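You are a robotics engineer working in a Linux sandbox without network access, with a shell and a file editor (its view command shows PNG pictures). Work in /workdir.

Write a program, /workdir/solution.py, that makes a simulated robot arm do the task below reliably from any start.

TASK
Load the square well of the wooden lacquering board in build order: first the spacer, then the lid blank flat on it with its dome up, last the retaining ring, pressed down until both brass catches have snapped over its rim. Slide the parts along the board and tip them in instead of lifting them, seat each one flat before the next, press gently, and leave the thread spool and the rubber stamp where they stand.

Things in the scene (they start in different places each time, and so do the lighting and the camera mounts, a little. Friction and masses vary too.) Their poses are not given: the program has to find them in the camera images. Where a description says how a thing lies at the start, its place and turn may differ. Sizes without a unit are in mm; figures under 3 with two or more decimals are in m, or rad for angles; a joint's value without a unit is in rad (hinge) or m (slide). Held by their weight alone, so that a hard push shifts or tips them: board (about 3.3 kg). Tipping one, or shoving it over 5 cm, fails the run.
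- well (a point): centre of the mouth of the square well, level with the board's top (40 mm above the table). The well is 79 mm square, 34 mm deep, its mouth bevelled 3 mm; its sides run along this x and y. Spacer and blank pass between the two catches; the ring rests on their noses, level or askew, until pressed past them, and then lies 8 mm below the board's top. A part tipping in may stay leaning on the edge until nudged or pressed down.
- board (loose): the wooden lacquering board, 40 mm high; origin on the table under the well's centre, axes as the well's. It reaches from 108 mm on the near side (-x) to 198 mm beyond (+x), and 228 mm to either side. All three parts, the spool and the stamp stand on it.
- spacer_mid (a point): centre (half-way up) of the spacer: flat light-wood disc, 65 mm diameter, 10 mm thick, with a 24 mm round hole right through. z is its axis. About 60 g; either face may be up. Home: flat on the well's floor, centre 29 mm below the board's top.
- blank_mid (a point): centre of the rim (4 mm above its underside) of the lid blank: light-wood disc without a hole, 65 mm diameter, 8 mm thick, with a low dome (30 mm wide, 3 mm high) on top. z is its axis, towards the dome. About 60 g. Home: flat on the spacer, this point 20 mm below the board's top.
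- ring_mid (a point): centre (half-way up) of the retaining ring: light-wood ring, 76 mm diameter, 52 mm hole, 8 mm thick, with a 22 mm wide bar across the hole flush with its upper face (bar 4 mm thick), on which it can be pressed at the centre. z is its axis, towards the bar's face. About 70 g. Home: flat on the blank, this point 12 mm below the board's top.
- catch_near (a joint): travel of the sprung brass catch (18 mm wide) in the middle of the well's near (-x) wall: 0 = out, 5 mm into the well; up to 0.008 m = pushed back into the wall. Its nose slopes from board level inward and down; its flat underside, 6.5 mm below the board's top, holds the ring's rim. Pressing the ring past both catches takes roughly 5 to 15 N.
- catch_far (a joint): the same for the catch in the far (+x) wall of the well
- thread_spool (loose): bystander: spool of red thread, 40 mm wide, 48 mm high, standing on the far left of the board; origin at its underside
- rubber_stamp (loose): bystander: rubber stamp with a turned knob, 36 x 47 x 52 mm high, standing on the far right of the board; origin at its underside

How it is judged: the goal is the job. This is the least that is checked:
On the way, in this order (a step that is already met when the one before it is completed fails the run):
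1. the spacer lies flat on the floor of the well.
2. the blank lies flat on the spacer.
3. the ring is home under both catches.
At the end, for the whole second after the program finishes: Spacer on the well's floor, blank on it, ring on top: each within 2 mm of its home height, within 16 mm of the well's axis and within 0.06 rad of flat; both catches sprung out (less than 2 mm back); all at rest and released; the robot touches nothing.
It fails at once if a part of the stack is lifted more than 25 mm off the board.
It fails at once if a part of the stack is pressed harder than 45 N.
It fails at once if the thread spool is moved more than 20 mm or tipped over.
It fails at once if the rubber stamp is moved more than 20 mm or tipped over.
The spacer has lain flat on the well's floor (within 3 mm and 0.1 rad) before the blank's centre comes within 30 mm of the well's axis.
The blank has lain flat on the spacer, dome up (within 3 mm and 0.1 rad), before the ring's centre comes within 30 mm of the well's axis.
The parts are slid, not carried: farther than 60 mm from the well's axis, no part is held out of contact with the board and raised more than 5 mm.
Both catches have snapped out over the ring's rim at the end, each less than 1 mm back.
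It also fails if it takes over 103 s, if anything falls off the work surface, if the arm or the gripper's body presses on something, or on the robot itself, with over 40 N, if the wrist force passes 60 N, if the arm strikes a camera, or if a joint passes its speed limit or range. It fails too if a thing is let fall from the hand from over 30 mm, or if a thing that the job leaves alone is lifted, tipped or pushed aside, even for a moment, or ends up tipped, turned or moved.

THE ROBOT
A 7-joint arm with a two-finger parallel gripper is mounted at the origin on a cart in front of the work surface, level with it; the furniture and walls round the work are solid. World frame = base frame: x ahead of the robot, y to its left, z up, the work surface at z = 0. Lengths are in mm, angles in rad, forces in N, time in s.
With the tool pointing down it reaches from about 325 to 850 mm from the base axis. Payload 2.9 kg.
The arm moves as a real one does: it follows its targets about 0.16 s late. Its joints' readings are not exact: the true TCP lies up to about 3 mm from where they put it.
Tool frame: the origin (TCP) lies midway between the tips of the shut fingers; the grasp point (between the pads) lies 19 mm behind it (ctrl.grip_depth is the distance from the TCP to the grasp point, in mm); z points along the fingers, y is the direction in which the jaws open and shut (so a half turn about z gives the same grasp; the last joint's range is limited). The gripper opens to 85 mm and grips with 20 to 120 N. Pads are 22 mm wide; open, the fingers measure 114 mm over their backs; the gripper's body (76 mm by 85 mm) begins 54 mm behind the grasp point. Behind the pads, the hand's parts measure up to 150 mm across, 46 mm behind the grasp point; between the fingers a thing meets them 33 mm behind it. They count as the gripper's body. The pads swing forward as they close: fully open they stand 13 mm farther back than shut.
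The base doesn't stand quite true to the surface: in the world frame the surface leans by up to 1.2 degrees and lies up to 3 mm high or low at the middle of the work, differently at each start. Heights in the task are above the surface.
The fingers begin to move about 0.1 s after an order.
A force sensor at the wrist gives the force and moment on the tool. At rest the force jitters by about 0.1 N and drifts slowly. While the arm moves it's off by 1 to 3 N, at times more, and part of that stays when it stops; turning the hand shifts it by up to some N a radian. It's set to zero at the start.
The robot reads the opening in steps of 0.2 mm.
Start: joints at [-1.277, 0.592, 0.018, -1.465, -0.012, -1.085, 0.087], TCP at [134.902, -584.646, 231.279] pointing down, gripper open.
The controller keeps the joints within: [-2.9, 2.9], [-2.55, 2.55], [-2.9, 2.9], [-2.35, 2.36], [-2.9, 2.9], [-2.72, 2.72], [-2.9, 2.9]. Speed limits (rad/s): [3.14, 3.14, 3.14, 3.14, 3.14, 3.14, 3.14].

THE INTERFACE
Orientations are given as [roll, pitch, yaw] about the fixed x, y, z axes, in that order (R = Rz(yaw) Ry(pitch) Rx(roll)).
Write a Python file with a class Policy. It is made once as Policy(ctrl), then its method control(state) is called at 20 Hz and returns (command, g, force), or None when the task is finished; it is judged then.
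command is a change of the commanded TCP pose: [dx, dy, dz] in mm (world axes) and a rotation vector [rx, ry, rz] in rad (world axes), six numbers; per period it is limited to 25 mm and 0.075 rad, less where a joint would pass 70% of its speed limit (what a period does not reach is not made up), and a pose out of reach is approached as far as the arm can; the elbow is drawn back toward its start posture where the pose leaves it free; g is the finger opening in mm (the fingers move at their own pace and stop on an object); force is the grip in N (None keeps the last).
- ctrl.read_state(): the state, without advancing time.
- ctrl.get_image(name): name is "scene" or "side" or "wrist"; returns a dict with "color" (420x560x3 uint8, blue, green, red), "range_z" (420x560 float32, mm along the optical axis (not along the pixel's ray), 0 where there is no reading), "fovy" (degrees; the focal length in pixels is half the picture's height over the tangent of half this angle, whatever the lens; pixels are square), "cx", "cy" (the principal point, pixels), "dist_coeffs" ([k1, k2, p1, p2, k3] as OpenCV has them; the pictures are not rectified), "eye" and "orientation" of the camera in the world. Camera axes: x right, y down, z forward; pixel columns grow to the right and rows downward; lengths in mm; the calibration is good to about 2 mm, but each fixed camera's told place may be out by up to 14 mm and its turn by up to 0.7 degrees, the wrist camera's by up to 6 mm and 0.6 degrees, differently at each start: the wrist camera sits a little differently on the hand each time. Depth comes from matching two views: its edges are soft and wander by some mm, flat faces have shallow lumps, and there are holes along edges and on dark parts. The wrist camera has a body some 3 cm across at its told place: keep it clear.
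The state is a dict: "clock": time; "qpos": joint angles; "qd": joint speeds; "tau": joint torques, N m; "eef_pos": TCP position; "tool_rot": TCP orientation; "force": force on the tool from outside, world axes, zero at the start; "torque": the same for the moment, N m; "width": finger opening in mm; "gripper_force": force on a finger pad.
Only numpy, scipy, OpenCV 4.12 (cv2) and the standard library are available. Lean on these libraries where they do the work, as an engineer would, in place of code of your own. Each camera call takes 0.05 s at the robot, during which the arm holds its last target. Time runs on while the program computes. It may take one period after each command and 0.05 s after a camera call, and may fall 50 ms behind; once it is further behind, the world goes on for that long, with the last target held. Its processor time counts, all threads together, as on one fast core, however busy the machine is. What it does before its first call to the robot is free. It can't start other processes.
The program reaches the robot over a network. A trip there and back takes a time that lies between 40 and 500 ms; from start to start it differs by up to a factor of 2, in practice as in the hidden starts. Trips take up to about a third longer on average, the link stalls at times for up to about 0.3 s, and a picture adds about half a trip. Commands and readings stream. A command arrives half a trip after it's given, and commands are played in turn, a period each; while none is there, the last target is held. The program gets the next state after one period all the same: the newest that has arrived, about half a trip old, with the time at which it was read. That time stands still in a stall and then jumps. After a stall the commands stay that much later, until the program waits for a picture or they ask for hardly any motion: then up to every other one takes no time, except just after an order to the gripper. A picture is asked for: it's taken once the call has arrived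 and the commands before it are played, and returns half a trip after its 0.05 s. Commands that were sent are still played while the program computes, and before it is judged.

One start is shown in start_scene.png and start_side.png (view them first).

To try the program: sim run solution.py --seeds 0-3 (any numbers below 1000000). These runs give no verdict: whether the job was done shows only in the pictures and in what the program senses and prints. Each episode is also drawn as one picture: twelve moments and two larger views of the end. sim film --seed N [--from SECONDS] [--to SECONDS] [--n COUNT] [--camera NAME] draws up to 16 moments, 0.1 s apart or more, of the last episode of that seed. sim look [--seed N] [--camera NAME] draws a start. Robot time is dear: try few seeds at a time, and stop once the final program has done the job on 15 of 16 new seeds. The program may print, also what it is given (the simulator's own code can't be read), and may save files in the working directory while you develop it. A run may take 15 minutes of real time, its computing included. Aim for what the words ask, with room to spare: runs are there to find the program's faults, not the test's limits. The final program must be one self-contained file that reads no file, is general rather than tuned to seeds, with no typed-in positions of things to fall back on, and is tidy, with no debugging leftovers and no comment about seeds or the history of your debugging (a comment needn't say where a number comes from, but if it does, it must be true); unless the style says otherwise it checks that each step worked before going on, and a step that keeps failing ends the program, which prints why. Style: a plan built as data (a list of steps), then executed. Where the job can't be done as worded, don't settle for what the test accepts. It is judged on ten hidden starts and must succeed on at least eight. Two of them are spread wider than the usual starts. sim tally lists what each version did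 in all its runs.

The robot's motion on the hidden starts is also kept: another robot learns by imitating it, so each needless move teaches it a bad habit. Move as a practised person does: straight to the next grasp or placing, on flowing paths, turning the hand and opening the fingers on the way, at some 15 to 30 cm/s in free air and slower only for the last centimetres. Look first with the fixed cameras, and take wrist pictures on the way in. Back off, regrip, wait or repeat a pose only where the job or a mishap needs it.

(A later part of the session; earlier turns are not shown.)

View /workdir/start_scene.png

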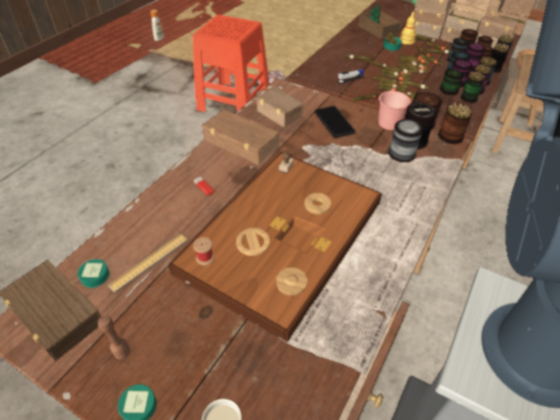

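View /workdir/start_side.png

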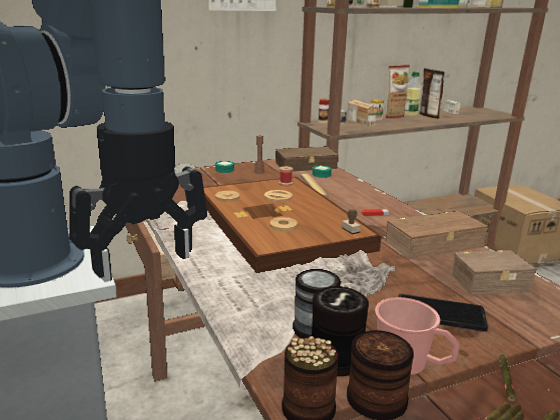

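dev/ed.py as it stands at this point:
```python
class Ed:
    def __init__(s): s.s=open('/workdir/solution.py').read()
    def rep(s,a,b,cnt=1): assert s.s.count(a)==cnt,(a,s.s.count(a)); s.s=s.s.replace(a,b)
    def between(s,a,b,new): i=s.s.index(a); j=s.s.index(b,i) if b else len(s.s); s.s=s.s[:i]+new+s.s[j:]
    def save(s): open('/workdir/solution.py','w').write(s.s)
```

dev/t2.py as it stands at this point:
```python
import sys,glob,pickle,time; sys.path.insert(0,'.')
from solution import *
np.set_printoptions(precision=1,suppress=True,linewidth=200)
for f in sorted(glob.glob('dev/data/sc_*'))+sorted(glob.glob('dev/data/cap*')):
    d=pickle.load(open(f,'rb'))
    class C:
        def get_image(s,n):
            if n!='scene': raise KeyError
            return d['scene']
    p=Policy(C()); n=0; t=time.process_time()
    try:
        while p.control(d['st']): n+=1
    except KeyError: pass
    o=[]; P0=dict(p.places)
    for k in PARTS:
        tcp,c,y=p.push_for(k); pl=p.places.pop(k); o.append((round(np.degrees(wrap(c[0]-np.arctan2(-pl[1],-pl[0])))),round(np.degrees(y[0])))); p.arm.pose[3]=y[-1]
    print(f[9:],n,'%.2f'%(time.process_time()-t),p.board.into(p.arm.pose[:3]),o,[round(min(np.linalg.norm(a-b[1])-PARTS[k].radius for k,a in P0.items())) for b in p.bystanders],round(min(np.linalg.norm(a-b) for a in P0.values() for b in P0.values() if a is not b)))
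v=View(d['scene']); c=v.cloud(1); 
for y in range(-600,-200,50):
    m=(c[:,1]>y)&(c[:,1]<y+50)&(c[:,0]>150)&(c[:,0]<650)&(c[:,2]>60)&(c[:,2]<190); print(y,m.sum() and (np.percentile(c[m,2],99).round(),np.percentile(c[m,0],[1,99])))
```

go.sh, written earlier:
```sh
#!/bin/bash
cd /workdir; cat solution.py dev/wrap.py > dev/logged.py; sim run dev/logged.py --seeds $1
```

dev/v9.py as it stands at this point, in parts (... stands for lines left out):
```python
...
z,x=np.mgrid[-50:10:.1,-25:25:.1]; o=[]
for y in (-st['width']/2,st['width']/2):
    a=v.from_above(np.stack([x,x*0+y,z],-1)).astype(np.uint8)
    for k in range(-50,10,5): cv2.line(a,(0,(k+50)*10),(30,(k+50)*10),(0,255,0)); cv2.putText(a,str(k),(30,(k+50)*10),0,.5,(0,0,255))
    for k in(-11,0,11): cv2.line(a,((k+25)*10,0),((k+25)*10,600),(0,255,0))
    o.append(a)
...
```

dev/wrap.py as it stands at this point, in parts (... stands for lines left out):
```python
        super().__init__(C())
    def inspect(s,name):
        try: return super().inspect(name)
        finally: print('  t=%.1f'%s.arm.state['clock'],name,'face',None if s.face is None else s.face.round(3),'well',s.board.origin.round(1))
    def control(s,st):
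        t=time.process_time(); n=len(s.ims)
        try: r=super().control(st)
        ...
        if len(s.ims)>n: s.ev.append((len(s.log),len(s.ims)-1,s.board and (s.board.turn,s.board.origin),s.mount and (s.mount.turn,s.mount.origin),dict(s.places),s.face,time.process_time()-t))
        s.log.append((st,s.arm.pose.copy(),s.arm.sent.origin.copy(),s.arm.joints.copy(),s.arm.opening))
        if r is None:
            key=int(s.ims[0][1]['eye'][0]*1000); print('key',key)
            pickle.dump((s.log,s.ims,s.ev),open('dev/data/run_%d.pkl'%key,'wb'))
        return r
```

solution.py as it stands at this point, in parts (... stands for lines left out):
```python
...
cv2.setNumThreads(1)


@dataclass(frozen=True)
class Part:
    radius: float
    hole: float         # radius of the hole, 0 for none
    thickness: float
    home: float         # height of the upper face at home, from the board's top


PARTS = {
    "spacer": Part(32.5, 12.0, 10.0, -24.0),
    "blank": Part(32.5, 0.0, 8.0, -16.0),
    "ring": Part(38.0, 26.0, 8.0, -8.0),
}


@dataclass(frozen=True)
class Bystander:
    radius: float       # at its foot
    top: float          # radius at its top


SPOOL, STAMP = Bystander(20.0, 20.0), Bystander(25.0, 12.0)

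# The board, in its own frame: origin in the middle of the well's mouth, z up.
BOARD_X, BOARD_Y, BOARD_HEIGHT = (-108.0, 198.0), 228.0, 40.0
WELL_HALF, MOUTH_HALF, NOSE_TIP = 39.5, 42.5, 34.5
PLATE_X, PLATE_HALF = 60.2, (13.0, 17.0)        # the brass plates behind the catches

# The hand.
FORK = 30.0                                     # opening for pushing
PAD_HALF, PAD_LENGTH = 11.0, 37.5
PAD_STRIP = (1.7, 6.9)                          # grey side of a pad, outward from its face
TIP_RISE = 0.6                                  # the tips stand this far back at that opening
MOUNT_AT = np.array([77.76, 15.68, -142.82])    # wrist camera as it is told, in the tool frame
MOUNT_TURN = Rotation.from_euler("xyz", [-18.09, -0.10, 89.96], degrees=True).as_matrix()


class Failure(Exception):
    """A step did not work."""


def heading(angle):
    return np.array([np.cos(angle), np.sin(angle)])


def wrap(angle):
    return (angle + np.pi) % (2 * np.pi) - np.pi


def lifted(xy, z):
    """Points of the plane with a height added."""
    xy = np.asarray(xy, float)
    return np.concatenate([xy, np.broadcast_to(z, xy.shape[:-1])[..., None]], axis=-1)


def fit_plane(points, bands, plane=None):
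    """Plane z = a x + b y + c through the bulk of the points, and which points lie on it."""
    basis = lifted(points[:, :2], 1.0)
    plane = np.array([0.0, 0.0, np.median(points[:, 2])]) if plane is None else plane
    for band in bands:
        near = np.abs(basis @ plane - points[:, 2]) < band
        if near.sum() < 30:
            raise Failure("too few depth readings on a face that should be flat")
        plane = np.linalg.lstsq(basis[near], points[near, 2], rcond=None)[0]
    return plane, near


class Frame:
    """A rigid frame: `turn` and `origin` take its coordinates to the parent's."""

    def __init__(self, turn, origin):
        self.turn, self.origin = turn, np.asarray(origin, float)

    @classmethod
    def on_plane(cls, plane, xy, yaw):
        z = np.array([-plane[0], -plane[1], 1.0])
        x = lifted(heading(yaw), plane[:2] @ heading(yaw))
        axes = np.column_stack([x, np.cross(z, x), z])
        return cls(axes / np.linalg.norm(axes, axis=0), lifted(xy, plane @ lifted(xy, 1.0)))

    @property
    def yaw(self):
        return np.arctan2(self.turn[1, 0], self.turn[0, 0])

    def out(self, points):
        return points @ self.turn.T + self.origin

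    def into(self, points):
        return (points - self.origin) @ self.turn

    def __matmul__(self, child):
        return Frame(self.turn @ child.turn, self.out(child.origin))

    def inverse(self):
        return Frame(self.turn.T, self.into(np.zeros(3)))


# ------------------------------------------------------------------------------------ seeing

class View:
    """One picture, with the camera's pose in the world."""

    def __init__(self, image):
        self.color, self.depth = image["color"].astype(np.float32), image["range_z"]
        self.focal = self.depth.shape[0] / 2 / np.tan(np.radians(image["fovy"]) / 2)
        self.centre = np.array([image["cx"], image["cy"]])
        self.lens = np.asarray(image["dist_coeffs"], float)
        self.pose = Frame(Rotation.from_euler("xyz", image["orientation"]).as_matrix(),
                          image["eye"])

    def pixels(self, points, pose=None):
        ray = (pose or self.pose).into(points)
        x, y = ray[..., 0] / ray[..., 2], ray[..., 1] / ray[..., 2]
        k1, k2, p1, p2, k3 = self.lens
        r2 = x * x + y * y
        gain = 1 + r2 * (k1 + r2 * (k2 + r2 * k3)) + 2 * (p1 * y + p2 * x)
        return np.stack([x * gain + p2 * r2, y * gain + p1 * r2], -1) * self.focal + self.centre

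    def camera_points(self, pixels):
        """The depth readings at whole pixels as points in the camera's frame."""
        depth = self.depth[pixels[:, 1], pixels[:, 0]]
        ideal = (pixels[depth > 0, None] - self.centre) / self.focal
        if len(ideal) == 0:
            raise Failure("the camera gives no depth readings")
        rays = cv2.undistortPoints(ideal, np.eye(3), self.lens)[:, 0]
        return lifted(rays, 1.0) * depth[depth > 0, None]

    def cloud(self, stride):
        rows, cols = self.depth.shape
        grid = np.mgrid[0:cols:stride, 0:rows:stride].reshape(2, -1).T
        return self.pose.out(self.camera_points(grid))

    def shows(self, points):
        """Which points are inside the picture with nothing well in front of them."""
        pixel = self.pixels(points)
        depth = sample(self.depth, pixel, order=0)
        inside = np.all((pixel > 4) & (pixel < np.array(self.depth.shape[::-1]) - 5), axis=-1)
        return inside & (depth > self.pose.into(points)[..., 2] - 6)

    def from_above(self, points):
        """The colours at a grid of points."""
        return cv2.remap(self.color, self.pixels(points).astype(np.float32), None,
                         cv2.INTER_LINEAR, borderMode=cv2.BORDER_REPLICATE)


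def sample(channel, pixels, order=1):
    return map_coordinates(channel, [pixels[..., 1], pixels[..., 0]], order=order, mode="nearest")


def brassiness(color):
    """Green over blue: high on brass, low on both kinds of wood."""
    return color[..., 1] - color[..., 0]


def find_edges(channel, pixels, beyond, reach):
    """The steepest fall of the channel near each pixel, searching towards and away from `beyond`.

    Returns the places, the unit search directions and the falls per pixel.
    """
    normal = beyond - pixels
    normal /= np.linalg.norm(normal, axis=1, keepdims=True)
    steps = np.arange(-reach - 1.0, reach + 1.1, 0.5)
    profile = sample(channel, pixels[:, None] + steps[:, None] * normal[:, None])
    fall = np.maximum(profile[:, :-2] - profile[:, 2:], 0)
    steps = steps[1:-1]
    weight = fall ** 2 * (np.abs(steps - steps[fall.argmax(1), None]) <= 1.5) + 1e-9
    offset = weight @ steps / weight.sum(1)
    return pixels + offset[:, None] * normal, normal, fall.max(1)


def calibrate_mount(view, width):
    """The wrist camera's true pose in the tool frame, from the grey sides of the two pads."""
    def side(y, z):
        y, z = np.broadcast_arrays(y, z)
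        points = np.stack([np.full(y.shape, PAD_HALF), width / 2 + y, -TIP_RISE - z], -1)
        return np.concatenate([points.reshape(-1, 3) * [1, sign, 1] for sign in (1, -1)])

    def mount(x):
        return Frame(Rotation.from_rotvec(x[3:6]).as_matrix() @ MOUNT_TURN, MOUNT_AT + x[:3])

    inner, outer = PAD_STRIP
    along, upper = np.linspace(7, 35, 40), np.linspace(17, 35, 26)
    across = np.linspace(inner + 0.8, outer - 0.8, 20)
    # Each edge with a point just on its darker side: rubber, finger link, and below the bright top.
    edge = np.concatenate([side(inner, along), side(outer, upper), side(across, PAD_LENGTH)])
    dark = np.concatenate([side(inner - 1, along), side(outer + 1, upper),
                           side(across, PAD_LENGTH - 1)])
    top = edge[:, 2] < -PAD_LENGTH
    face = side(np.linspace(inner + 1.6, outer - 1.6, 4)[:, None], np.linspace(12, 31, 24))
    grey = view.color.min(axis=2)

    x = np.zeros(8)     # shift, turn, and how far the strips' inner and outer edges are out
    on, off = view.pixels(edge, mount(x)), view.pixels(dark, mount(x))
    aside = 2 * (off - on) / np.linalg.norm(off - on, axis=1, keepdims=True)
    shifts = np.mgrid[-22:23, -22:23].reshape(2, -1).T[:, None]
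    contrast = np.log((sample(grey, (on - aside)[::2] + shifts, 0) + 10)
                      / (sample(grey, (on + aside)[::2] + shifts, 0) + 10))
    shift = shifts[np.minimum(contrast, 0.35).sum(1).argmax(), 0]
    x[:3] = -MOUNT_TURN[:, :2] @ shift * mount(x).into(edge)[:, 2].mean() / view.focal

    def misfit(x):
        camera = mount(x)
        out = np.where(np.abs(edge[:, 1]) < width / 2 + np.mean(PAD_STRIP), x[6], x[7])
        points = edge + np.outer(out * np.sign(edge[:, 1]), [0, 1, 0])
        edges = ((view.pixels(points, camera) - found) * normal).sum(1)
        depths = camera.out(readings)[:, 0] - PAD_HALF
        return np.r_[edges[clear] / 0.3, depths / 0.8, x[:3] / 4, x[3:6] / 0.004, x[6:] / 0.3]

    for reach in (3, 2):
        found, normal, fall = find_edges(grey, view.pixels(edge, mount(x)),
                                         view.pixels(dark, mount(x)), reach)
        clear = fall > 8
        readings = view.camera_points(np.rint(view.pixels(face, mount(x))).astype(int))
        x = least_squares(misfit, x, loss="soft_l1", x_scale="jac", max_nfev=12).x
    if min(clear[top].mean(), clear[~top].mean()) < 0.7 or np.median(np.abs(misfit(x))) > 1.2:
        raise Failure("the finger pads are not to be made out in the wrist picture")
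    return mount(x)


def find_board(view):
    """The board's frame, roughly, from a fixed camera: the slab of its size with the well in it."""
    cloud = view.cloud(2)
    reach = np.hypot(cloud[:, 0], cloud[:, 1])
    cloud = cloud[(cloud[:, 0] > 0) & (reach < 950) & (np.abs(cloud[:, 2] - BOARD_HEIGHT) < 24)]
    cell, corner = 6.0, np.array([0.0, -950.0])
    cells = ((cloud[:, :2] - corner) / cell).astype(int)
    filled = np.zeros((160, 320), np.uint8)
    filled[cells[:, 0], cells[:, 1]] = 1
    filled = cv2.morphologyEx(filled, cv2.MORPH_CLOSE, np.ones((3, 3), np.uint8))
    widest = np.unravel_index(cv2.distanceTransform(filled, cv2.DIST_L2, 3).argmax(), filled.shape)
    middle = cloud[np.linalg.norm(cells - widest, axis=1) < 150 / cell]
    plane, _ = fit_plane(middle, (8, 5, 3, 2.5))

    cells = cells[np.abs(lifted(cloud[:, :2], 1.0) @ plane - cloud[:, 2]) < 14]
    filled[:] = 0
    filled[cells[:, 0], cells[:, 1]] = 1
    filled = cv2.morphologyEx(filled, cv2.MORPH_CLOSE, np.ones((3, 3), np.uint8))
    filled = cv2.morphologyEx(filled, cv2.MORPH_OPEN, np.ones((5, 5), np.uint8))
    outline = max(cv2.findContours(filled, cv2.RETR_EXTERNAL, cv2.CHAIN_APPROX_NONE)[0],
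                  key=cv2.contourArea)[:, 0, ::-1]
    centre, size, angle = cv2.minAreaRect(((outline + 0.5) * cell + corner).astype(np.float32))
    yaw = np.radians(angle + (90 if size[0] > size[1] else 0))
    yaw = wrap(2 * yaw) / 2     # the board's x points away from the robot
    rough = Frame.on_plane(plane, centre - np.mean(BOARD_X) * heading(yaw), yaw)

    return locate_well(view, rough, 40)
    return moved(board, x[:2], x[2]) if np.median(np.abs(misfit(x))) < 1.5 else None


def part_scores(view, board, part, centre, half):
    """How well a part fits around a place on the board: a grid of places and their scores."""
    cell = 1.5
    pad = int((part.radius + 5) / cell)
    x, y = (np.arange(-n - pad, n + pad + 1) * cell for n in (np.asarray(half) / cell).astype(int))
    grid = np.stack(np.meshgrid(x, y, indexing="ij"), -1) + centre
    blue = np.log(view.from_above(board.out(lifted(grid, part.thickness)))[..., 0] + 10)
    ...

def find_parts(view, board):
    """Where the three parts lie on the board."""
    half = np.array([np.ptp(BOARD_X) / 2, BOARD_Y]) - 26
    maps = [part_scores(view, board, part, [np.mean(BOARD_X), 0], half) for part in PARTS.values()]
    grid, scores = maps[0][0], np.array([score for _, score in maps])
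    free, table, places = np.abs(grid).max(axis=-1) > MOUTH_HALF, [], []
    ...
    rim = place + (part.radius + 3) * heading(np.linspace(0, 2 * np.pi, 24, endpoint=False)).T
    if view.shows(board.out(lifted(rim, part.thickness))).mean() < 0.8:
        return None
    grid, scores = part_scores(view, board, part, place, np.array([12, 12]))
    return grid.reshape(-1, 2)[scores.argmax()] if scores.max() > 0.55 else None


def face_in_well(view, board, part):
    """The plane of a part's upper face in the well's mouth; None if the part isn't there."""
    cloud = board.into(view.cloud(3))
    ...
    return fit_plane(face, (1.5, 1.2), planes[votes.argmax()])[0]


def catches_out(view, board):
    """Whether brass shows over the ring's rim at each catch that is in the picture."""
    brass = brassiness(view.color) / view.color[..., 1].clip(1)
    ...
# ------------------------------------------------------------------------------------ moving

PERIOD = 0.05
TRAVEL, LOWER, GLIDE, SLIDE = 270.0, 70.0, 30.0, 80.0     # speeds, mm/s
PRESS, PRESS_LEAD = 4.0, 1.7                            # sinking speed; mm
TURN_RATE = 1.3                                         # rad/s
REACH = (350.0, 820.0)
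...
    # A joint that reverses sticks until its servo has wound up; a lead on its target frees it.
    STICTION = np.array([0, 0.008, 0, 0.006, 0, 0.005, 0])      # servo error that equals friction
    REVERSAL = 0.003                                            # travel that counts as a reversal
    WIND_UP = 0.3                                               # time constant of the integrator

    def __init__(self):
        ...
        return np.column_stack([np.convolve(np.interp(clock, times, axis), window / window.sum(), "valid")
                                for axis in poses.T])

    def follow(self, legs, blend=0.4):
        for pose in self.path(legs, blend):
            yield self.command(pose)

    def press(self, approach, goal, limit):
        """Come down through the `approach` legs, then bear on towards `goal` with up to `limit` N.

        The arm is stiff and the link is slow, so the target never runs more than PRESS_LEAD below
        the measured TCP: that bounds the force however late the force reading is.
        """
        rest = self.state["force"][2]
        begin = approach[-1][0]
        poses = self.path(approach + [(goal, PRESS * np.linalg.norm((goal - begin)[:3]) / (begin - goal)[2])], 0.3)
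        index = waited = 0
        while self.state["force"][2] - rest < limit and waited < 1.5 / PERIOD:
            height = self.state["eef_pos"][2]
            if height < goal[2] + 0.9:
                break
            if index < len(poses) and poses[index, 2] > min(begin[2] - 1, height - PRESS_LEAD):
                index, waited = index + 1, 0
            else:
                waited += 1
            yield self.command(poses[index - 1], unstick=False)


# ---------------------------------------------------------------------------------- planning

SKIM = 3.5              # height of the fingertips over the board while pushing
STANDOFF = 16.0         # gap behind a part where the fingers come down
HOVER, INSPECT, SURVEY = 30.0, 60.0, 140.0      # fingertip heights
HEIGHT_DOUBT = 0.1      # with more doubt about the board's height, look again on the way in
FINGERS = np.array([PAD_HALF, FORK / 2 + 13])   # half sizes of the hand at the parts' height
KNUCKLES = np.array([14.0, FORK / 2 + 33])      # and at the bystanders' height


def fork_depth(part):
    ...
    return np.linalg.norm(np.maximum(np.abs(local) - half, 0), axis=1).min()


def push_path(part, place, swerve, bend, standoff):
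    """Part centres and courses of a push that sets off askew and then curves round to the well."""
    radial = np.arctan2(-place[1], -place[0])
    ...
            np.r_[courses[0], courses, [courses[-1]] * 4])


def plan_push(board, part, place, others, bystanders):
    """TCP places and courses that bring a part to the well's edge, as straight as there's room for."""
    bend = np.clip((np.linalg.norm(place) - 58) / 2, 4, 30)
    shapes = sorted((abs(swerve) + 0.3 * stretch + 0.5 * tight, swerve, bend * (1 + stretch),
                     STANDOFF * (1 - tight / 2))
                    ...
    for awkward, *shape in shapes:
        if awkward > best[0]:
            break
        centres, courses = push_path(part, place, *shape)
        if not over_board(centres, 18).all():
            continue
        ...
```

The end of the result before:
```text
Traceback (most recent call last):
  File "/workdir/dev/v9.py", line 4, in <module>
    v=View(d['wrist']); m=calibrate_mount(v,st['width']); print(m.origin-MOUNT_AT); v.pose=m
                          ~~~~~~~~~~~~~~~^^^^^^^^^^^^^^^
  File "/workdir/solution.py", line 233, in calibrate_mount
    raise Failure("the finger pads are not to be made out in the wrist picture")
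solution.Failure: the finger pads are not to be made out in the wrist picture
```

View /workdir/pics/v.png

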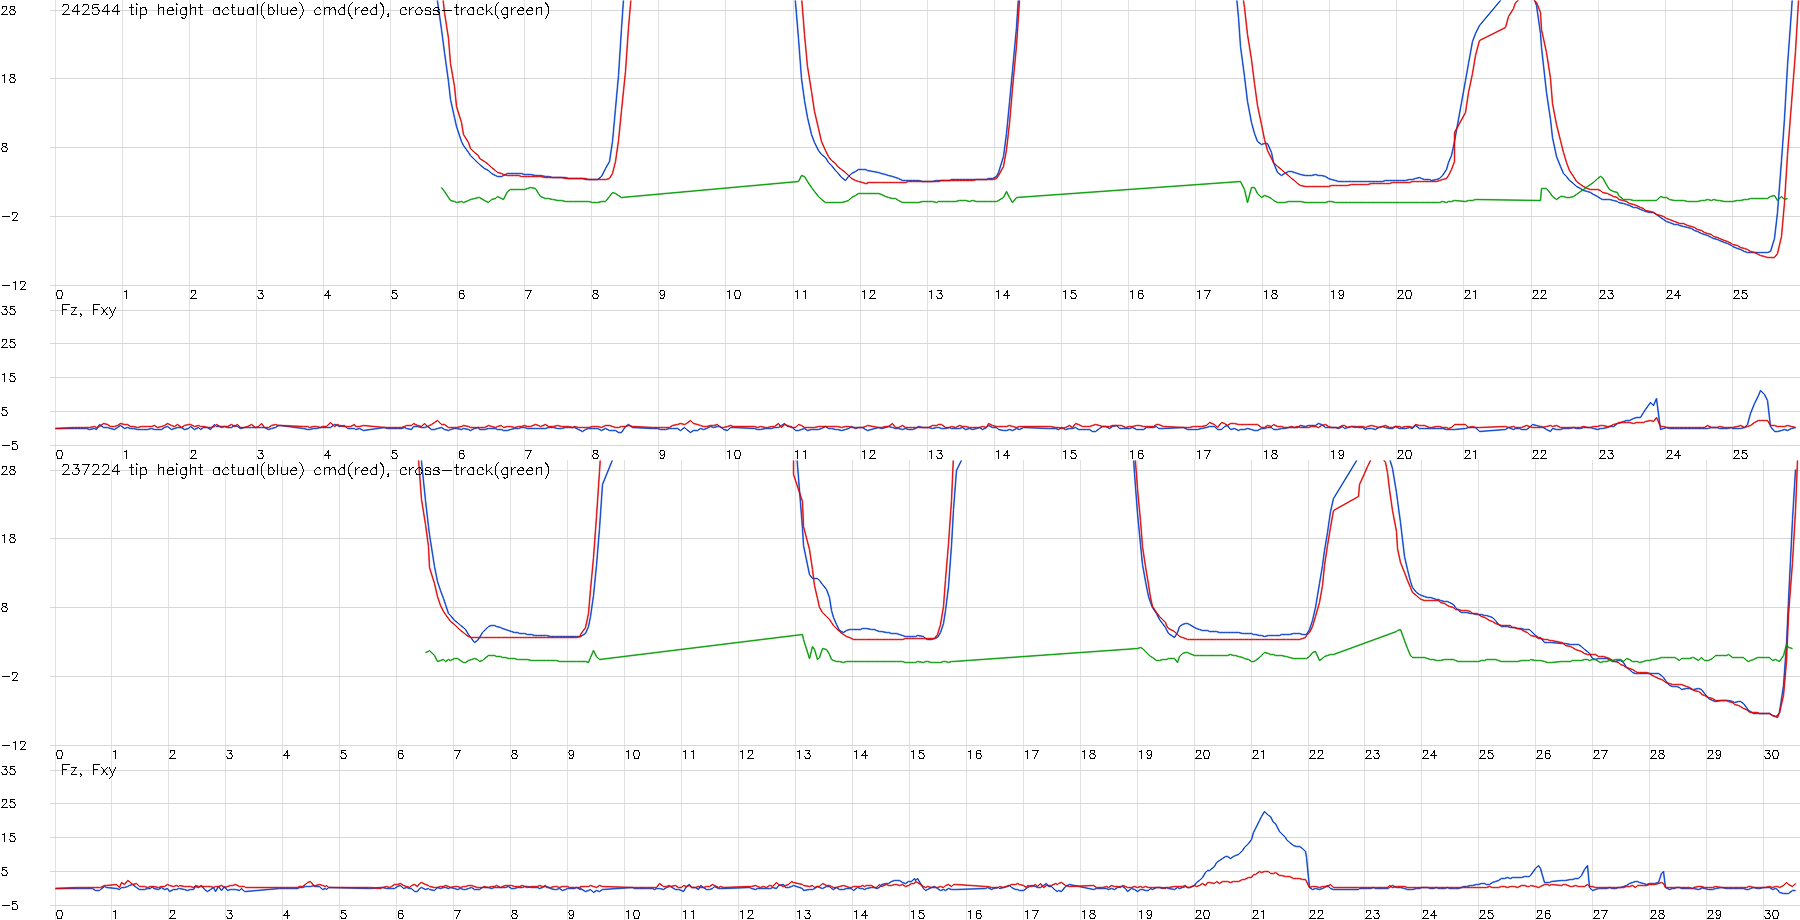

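```bash
cd /workdir; sed -i 's/m=calibrate_mount(v,st\[.width.\]);/m=calibrate_mount(View(pickle.load(open("dev\/data\/probe_22850.pkl","rb"))[1][2][1]),40.04);/; s/-50:10:.1/-60:0:.1/; s/range(-50,10,5)/range(-60,0,5)/; s/(k+50)/(k+60)/g' dev/v9.py; python3 dev/v9.py
```

View /workdir/pics/v.png

```text
[ 1.14 -2.41  2.76]
```

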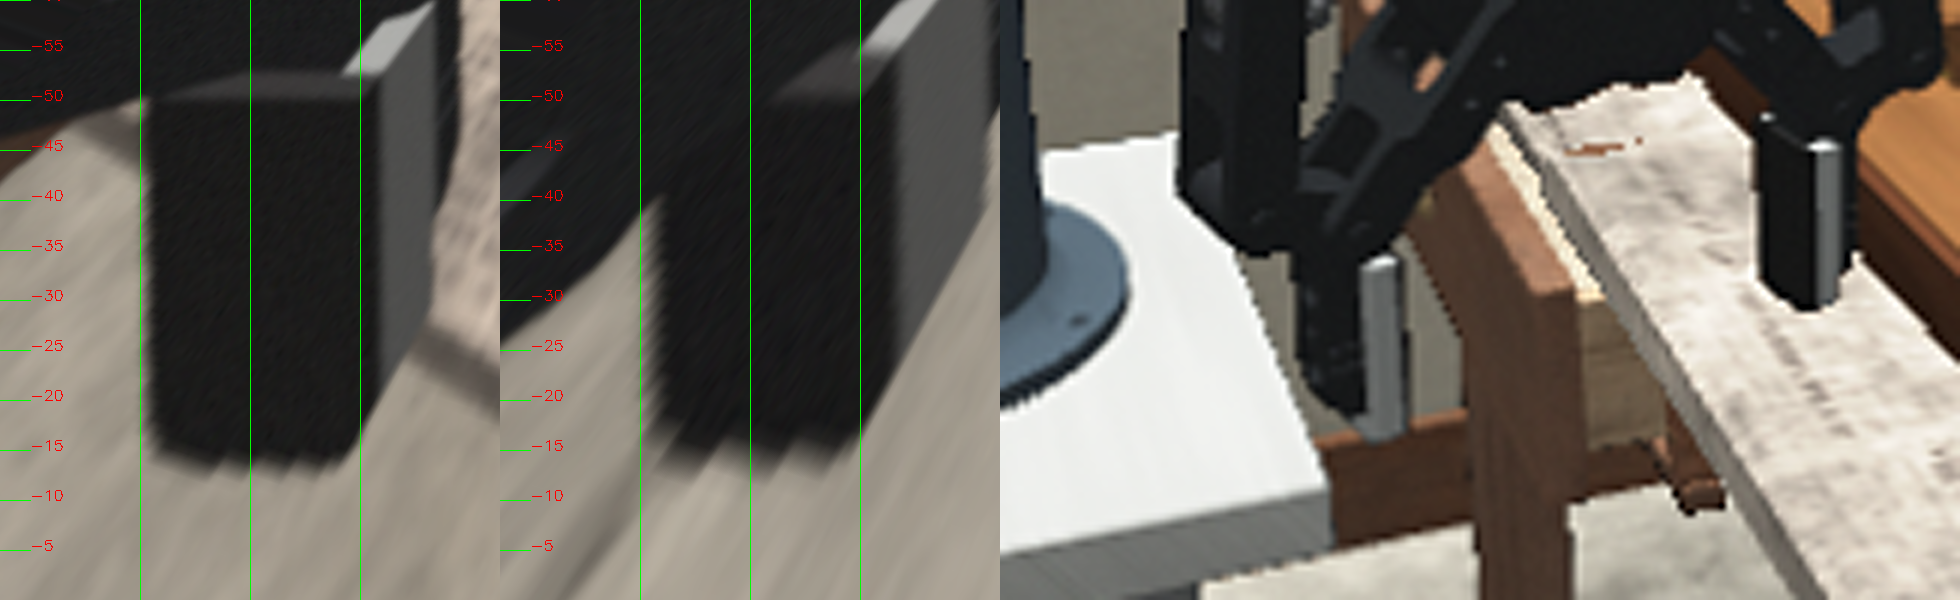

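```bash
cd /workdir; python3 - <<'E'
import sys; sys.path.insert(0,'dev')
from ed import Ed
e=Ed()
e.rep('''    """A step did not work."""
''','''    """A step did not work."""


class Astray(Failure):
    """The part has not reached the well."""


class OffCentre(Failure):
    """The ring lies too far to one side of the well to be pressed in."""
''')
e.rep("WIND_UP = 0.3  ","WIND_UP = 0.22 ")
e.rep("SKIM = 3.5              # height of the fingertips over the board while pushing","SKIM = 2.5              # fingertips over the board; much higher, their round corners ride up a rim")
e.rep("GLIDE, SLIDE = 270.0, 70.0, 30.0, 80.0 ","GLIDE, SLIDE = 270.0, 80.0, 30.0, 85.0 ")
e.rep("PRESS, PRESS_LEAD = 4.0, 1.7 ","PRESS, PRESS_LEAD = 3.4, 1.7 ")
e.rep('''def face_in_well(''','''def search_part(view, board, part, others):
    """Where a part lies on the stretch of board that a picture shows."""
    grid, scores = part_scores(view, board, part)
    open_to = view.shows(board.out(lifted(grid, part.thickness))) & (np.abs(grid).max(axis=-1) > 25)
    for other, at in others:
        open_to &= np.linalg.norm(grid - at, axis=-1) > other.radius
    scores = np.where(open_to, scores, -1)
    if scores.max() < 0.55:
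        raise Astray("the part is neither in the well nor on its way there")
    return grid.reshape(-1, 2)[scores.argmax()]


def face_in_well(''')
e.rep("def part_scores(view, board, part, centre, half):\n    \"\"\"How well a part fits around a place on the board: a grid of places and their scores.\"\"\"\n    cell = 1.5\n",
'''def part_scores(view, board, part, near=None):
    """How well a part fits on the board, or just near one place: a grid of places and their scores."""
    cell, centre, half = 1.5, near, np.array([15, 15])
    if near is None:
        centre, half = [np.mean(BOARD_X), 0], np.array([np.ptp(BOARD_X) / 2, BOARD_Y]) - 22
''')
e.rep("(np.asarray(half) / cell).astype(int)","(half / cell).astype(int)")
e.rep('''    half = np.array([np.ptp(BOARD_X) / 2, BOARD_Y]) - 26
    maps = [part_scores(view, board, part, [np.mean(BOARD_X), 0], half) for part in PARTS.values()]''','''    maps = [part_scores(view, board, part) for part in PARTS.values()]''')
e.rep("part_scores(view, board, part, place, np.array([12, 12]))","part_scores(view, board, part, place)")
e.rep('''def catches_out(''','''def ring_centre(view, board, face):
    """The centre of the ring at the well, from its outer edge in the plane of its face."""
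    outward = heading(np.linspace(0, 2 * np.pi, 72, endpoint=False)).T
    radius, centre = PARTS["ring"].radius, np.zeros(2)

    def circle(centre, radius):
        xy = centre + radius * outward
        return board.out(lifted(xy, lifted(xy, 1.0) @ face))

    def misfit(centre):
        return ((view.pixels(circle(centre, radius)) - found) * normal).sum(1)[seen]

    for reach in (18, 8, 3):
        found, normal, fall = find_edges(view.color[..., 0], view.pixels(circle(centre, radius)),
                                         view.pixels(circle(centre, radius + 1)), reach)
        seen = view.shows(circle(centre, radius + 2)) & (fall > 6)
        if seen.sum() < 15:
            raise Astray("the ring's rim doesn't show round the well")
        centre = least_squares(misfit, centre, loss="soft_l1", max_nfev=20).x
    return centre


def catches_out(''')
e.between("    def follow(self, legs","# ---------------------------------------------------------------------------------- planning",'''    def follow(self, legs, blend=0.4):
        for pose in self.path(legs, blend):
            yield self.command(pose)

    def skim(self, legs):
        """Follow legs close over the board, rising a little whenever the fingertips bear on something."""
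        rest, lift, pause = self.state["force"][2], 0.0, 0
        for pose in self.path(legs, 0.4):
            pause -= 1
            if self.state["force"][2] - rest > 5 and pause <= 0:
                lift, pause = lift + 0.8, 10
            yield self.command(pose + [0, 0, lift, 0])

    def press(self, approach, goal, limit):
        """Come down through the `approach` legs, then bear on towards `goal` until the force is `limit`.

        The arm is stiff and the link is slow, so the target never runs more than PRESS_LEAD below
        the measured TCP: that bounds the force however late the force reading is.
        """
        rest, begin = self.state["force"][2], approach[-1][0]
        speed = PRESS * np.linalg.norm(goal[:3] - begin[:3]) / (begin[2] - goal[2])
        poses, index, waited = self.path(approach + [(goal, speed)], 0.3), 0, 0
        while self.state["force"][2] - rest < limit and waited < 1.5 / PERIOD:
            height = self.state["eef_pos"][2]
            if height < goal[2] + 0.9:
                break
            if index < len(poses) and poses[index, 2] > min(begin[2] - 1, height - PRESS_LEAD):
                index, waited = index + 1, 0
            else:
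                waited += 1
            yield self.command(poses[index - 1], unstick=False)


''')
e.between("@dataclass(frozen=True)\nclass Step",None,'''@dataclass(frozen=True)
class Step:
    """An action, the check that it worked, and the action to take for each way the check can fail."""
    action: str
    part: str = None
    check: str = None
    remedies: tuple = ()
    tries: int = 4


DISC_REMEDIES = ((Astray, "fetch_disc"), (Failure, "nudge"))
RING_REMEDIES = ((Astray, "fetch_ring"), (OffCentre, "recentre"))
PLAN = [
    Step("look_over_scene"),
    Step("survey_well", "spacer"),
    Step("tip_in", "spacer", "lies_flat", DISC_REMEDIES),
    Step("tip_in", "blank", "lies_flat", DISC_REMEDIES),
    Step("slide_on_catches", "ring", "is_centred", RING_REMEDIES),
    Step("press_home", "ring", "is_latched", ((OffCentre, "recentre_and_press"), (Failure, "press_again"))),
]


class Policy:
    def __init__(self, ctrl):
        self.ctrl, self.arm, self.surface = ctrl, Arm(), Surface()
        self.board = None       # the board's frame
        self.mount = None       # the wrist camera's true pose on the hand
        self.places = {}        # where each part lies that is not yet seated
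        self.bystanders = []
        self.face = None        # plane of the uppermost part in the well
        self.commands = self.execute(PLAN)

    def control(self, state):
        self.arm.state = state
        return next(self.commands, None)

    def execute(self, plan):
        for step in plan:
            action, title = step.action, f"{step.action} {step.part or ''}".strip()
            for _ in range(step.tries):
                try:
                    yield from getattr(self, action)(step.part)
                    if step.check:
                        getattr(self, step.check)(step.part)
                    break
                except Failure as failure:
                    print(f"{title}: {failure}")
                    action = next((remedy for kind, remedy in step.remedies
                                   if isinstance(failure, kind)), action)
            else:
                print(f"Stopping: {title} failed {step.tries} times.")
                return
        print("Done: the stack is seated and both catches hold the ring.")

    # Helpers.

    def at(self, xy, height, yaw=None):
        """The arm's pose with the fingertips at a height over a place on the board."""
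        point = self.board.out(lifted(xy, height))
        if self.mount:
            point[2] = self.surface.height(point[:2]) + height - TIP_RISE * self.arm.opening / FORK
        return np.r_[point, self.arm.pose[3] if yaw is None else yaw]

    def others(self, name):
        return [(PARTS[other], at) for other, at in self.places.items() if other != name]

    def push_for(self, name):
        """A part's push: TCP places, courses, and the hand's yaws, which need the least turning."""
        tcp, courses = plan_push(self.board, PARTS[name], self.places[name], self.others(name),
                                 self.bystanders)
        world = self.board.out(lifted(tcp, 0.0))
        bearings = np.arctan2(world[:, 1], world[:, 0])
        options = [courses + self.board.yaw + turns * np.pi for turns in range(-2, 3)]
        return tcp, courses, min(options, key=lambda yaws: (
            max(np.abs(yaws - bearings).max(), YAW_RANGE), abs(yaws[0] - self.arm.pose[3])))

    def wrist_view(self):
        """A wrist picture; the camera's mount and the board's height are learnt from it."""
        view = View(self.ctrl.get_image("wrist"))
        self.arm.state = self.ctrl.read_state()
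        self.mount = self.mount or calibrate_mount(view, self.arm.state["width"])
        tool = view.pose @ Frame(MOUNT_TURN, MOUNT_AT).inverse()
        view.pose = tool @ self.mount
        self.board = level_board(view, self.board)
        self.surface.add(self.board, tool.origin)
        return view

    def update_places(self, view):
        for name, place in self.places.items():
            seen = part_in_view(view, self.board, PARTS[name], place)
            self.places[name] = place if seen is None else seen

    def inspect(self, name):
        """Look into the well and measure the face of the part that should be uppermost."""
        view = self.wrist_view()
        self.board = refine_well(view, self.board) or self.board
        self.face = face_in_well(view, self.board, PARTS[name])
        if self.face is None:
            raise Astray("the part is not in the well")
        return view

    def push(self, name, last_legs):
        """Come down behind a part and slide it to the well.

        The stroke ends with `last_legs`: (TCP's distance past the well's axis, height, speed).
        """
        tcp, courses, yaws = self.push_for(name)
        self.arm.opening = FORK
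        if self.surface.doubt(self.at(tcp[0], 0.0)[:2]) > HEIGHT_DOUBT or np.ptp(courses) > 0.1:
            camera_ahead = np.cos(yaws[0] - self.board.yaw - courses[0]) > 0
            spot = tcp[0] if camera_ahead else self.places[name] + 20 * heading(courses[0])
            yield from self.arm.follow([(self.at(spot, INSPECT, yaws[0]), TRAVEL)])
            self.update_places(self.wrist_view())
            tcp, courses, yaws = self.push_for(name)
        glide = GLIDE * np.linalg.norm(tcp[1] - tcp[0]) / STANDOFF
        legs = [(self.at(tcp[0], HOVER, yaws[0]), TRAVEL),
                (self.at(tcp[0], SKIM + 5, yaws[0]), LOWER),
                (self.at(tcp[1], SKIM, yaws[1]), glide)]
        legs += [(self.at(xy, SKIM, yaw), SLIDE) for xy, yaw in zip(tcp[2:], yaws[2:])]
        legs += [(self.at(along * heading(courses[-1]), height, yaws[-1]), speed)
                 for along, height, speed in last_legs]
        yield from self.arm.skim(legs)

    def search(self, name):
        """Look for a part that was lost between its last place and the well."""
        spot = self.places[name] / 2 - 35 * heading(self.arm.pose[3] - self.board.yaw)
        yield from self.arm.follow([(self.at(spot, SURVEY + 40), TRAVEL)])
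        self.places[name] = search_part(self.wrist_view(), self.board, PARTS[name], self.others(name))

    def bear_down(self, start, goal, height, limit):
        """Press with the shut fingers on the face in the well, from one place towards another."""
        self.arm.opening = 0.0
        top = self.face @ lifted(start, 1.0) + 0.8 * PAD_HALF * np.linalg.norm(self.face[:2])
        yield from self.arm.press([(self.at(start, top + 8), LOWER), (self.at(start, top + 1.5), 25.0)],
                                  self.at(goal, min(height, top - 1)), limit)
        yield from self.arm.follow([(self.at(goal, HOVER), RISE), (self.at([0, 0], INSPECT), RISE)], 0.2)

    # Actions.

    def look_over_scene(self, _):
        view = View(self.ctrl.get_image("scene"))
        board = find_board(view)
        self.board = refine_well(view, board) or board
        self.places = find_parts(view, self.board)
        self.bystanders = find_bystanders(view, self.board)
        yield from ()

    def survey_well(self, name):
        """Take a wrist picture of the well from the point that is least out of the way to a part."""
        tcp, _, yaws = self.push_for(name)
        spots = np.mgrid[-200:201:10, -250:251:10].reshape(2, -1).T.astype(float)
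        plates = np.array([[-1, -1], [-1, 1], [1, -1], [1, 1]]) * np.add(PLATE_HALF, [PLATE_X, 0])
        ahead = (plates - spots[:, None]) @ heading(yaws[0] - self.board.yaw)
        aside = (plates - spots[:, None]) @ heading(yaws[0] - self.board.yaw + np.pi / 2)
        world = self.board.out(lifted(spots, SURVEY))
        fit = (np.all((ahead > -45) & (ahead < 128) & (np.abs(aside) < 160), axis=1)
               & (np.hypot(world[:, 0], world[:, 1]) > REACH[0]))
        way = (np.linalg.norm(world - self.arm.pose[:3], axis=1)
               + np.linalg.norm(lifted(spots - tcp[0], SURVEY - HOVER), axis=1))
        spot = spots[np.where(fit, way, np.inf).argmin()]
        yield from self.arm.follow([(self.at(spot, SURVEY, yaws[0]), TRAVEL)], blend=0.6)
        view = self.wrist_view()
        board = locate_well(view, self.board, 30)
        self.board = refine_well(view, board) or board
        self.update_places(view)

    def tip_in(self, name):
        yield from self.push(name, [(-22, SKIM, SLIDE), (0, INSPECT, RISE)])

    def slide_on_catches(self, name):
        end = 0.5 - fork_depth(PARTS[name])
        yield from self.push(name, [(end, SKIM, GLIDE), (end, SKIM + 4, 20.0), (end, 18, LOWER),
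                                    (0, HOVER, RISE)])

    def press_home(self, name):
        yield from self.bear_down(np.zeros(2), np.zeros(2), PARTS[name].home - 0.6, 16.0)

    # Remedies.

    def fetch_disc(self, name):
        yield from self.search(name)
        yield from self.tip_in(name)

    def fetch_ring(self, name):
        yield from self.search(name)
        yield from self.slide_on_catches(name)

    def nudge(self, name):
        """Stroke a leaning disc's high side down and away from the edge that holds it."""
        uphill = self.face[:2] / np.linalg.norm(self.face[:2])
        yield from self.bear_down(18 * uphill, 8 * uphill, self.face @ lifted(27 * uphill, 1.0) - 7, 12.0)

    def recentre(self, name):
        yield from self.slide_on_catches(name)

    def recentre_and_press(self, name):
        yield from self.recentre(name)
        self.is_centred(name)
        yield from self.press_home(name)

    def press_again(self, name):
        """Press once more, a little harder and deeper, starting on the side that stands high."""
        uphill = self.face[:2] / max(np.linalg.norm(self.face[:2]), 0.05)
        yield from self.bear_down(4 * uphill, np.zeros(2), PARTS[name].home - 1.0, 21.0)

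    # Checks.

    def require_home(self, name, lean, height):
        tilt, high = np.arctan(np.linalg.norm(self.face[:2])), self.face[2] - PARTS[name].home
        if tilt > lean or abs(high) > height:
            raise Failure(f"it lies {high:.1f} mm high and leans by {tilt:.2f} rad")

    def lies_flat(self, name):
        self.inspect(name)
        self.require_home(name, 0.05, 1.8)
        del self.places[name]

    def is_centred(self, name):
        view = self.inspect(name)
        self.places[name] = centre = ring_centre(view, self.board, self.face)
        if np.abs(centre).max() > RING_OFFSET:
            raise OffCentre(f"it lies {np.linalg.norm(centre):.1f} mm off the well's axis")
        return view

    def is_latched(self, name):
        view = self.is_centred(name)
        self.require_home(name, 0.04, 1.2)
        if not catches_out(view, self.board):
            raise Failure("a catch has not sprung out")
''')
e.rep("TRAVEL, LOWER, GLIDE, SLIDE = 270.0, 80.0, 30.0, 85.0     # speeds, mm/s","TRAVEL, RISE, LOWER, GLIDE, SLIDE = 270.0, 160.0, 80.0, 30.0, 85.0      # speeds, mm/s")
e.rep("FINGERS = np","RING_OFFSET = 5.0       # farther off the axis, the bevel won't guide the ring in\nFINGERS = np")
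e.between("def push_path","def plan_push",'''def push_path(place, swerve, bend, standoff):
    """Part centres and courses of a push that sets off askew and then curves round to the well."""
    radial = np.arctan2(-place[1], -place[0])
    corner = place + bend * heading(radial + swerve)
    distance = np.linalg.norm(corner)
    inward = -corner / distance
    after = np.clip(distance - 58, bend / 4, bend)
    t = np.linspace(0, 1, 9)[:, None]
    curve = (1 - t) ** 2 * place + 2 * t * (1 - t) * corner + t ** 2 * (corner + after * inward)
    tangent = (1 - t) * bend * heading(radial + swerve) + t * after * inward
    courses = radial + wrap(np.arctan2(tangent[:, 1], tangent[:, 0]) - radial)
    straight = np.linspace(curve[-1], -min(12, distance - after) * inward, 7)[1:]
    return (np.r_[[place - standoff * heading(courses[0])], curve, straight],
            np.r_[courses[0], courses, [courses[-1]] * len(straight)])


''')
e.rep("push_path(part, place, *shape)","push_path(place, *shape)")
e.rep("np.clip((np.linalg.norm(place) - 58) / 2, 4, 30)","np.clip((np.linalg.norm(place) - 58) / 2, 1, 30)")
e.rep("bring a part to the well's edge, as straight","bring a part over the well, as straight")
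e.save()
E
python3 - <<'E'
s=open('/workdir/dev/wrap.py').read()
s=s.replace("    def control(s,st):","""    def is_centred(s,name):
        try: return super().is_centred(name)
        finally: print('     centre',s.places[name].round(1))
    def wrist_view(s):
        pre=None
        if s.mount: xy=s.arm.pose[:2]; pre=(s.surface.height(xy),s.surface.doubt(xy))
        v=super().wrist_view()
        if pre: s.hs.append('%.1f(%.2f)'%(s.surface.values[-1]/s.surface.rows[-1,2]-s.surface.rows[-1]@np.linalg.lstsq(s.surface.rows[:-3],s.surface.values[:-3],rcond=None)[0]/s.surface.rows[-1,2],pre[1]))
        return v
    def control(s,st):""").replace("s.log=[];","s.hs=[];s.log=[];").replace("print('key',key)","print('key',key,'height surprise',*s.hs)").replace("s.face.round(3)","s.face.round(2).tolist()")
open('/workdir/dev/wrap.py','w').write(s)
E
OMP_NUM_THREADS=1 python3 dev/t2.py 2>&1 | cut -c1-150 | grep -v "(0, -\?[0-9]*), (0, -\?[0-9]*), (0, "; dev/go.sh 10-12; python3 dev/an.py 237224 219089 243129 >/dev/null
```

View /workdir/pics/v.png

```text
sc_219089.pkl 52 0.09 [ -60. -110.  140.] [(0, -25), (60, 1), (0, -113)] [73, 49] 98
sc_235537.pkl 58 0.08 [ -30. -130.  140.] [(0, 23), (0, 111), (10, -33)] [122, 72] 117
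sc_240383.pkl 53 0.08 [-50. -50. 140.] [(-10, 50), (0, 98), (0, -3)] [76, 91] 138
sc_243129.pkl 55 0.08 [-50. -90. 140.] [(10, 72), (0, 24), (0, 79)] [58, 111] 108
sc_247933.pkl 65 0.10 [-80. -20. 140.] [(0, -83), (-60, 20), (-20, 25)] [57, 100] 99
sc_270903.pkl 64 0.09 [-40.  -0. 140.] [(0, -108), (0, -10), (-50, -111)] [104, 46] 114
cap_1_22948.pkl 59 0.08 [-80. -30. 140.] [(0, -91), (-20, 1), (0, 61)] [61, 73] 101
cap_2_27242.pkl 57 0.08 [-80. -30. 140.] [(-10, -63), (0, -10), (0, 78)] [79, 68] 108
-600 (np.float64(102.0), array([295.8, 550.2]))
-550 (np.float64(105.0), array([379.9, 531. ]))
-500 (np.float64(103.0), array([394.6, 472.3]))
-450 (np.float64(98.0), array([395.1, 461.2]))
-400 0
-350 (np.float64(61.0), array([578.6, 582.7]))
-300 (np.float64(82.0), array([569.7, 589.7]))
-250 0
seed 10: ran (29.13 s, 0.12 s of it while the program computed)
  peaks (forces smoothed over 0.04 s; joint_speed as a share of its limit): {'wrist_N': 3.62, 'joint_speed': 0.46}
  printed:
      t=9.9 spacer face [-0.0, 0.0, -24.06] well [534.8  -8.4  41.9]
      t=16.0 blank face [-0.01, -0.0, -15.96] well [534.1  -8.4  41.8]
      t=22.4 ring face [-0.25, 0.0, -3.96] well [534.1  -8.7  41.8]
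         centre [ 0.9 -0.8]
      t=27.7 ring face [0.0, -0.0, -8.04] well [534.1  -8.6  41.9]
         centre [ 1.2 -1. ]
    Done: the stack is seated and both catches hold the ring.
    key 237224 height surprise -0.3(1.19) -0.1(0.62) -0.5(0.52) -0.1(0.35) -0.0(0.61) -0.1(0.26) 0.1(0.23)
seed 11: ran (28.07 s, 0.13 s of it while the program computed)
  peaks (forces smoothed over 0.04 s; joint_speed as a share of its limit): {'wrist_N': 5.84, 'joint_speed': 0.38}
  printed:
      t=8.6 spacer face [-0.0, -0.0, -24.17] well [559.2 -73.2  36.2]
      t=14.8 blank face [-0.0, -0.0, -16.03] well [558.7 -73.2  36.3]
      t=21.5 ring face [0.2, 0.03, -1.47] well [558.5 -72.9  36.3]
         centre [-3.7 -1.2]
      t=26.7 ring face [0.0, -0.0, -8.1] well [558.5 -72.4  36.3]
         centre [-1.8  0.8]
    Done: the stack is seated and both catches hold the ring.
    key 219089 height surprise 0.0(1.29) 0.6(0.54) -1.0(0.49) 0.7(0.35) 1.9(0.64) 0.1(0.26) 0.0(0.23)
seed 12: ran (28.01 s, 0.19 s of it while the program computed)
  peaks (forces smoothed over 0.04 s; joint_speed as a share of its limit): {'wrist_N': 11.77, 'joint_speed': 0.49}
  printed:
      t=9.5 spacer face [0.0, -0.0, -24.32] well [469.6  -5.   38.4]
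      t=15.5 blank face [0.0, 0.01, -16.2] well [469.7  -5.   38.4]
      t=21.4 ring face [0.18, 0.05, -1.15] well [469.8  -5.3  38.5]
         centre [-3.3 -0.7]
      t=26.6 ring face [0.0, -0.01, -8.04] well [469.8  -5.1  38.5]
         centre [-1.2  2.1]
    Done: the stack is seated and both catches hold the ring.
    key 243129 height surprise -0.1(1.53) 0.4(0.55) 0.3(0.51) 0.2(0.35) -0.0(0.57) 0.3(0.26) 0.1(0.22)
seed 10 drawn, picture: /workdir/pics/film_37_10.png
seed 11 drawn, picture: /workdir/pics/film_37_11.png
seed 12 drawn, picture: /workdir/pics/film_37_12.png
3 run
```

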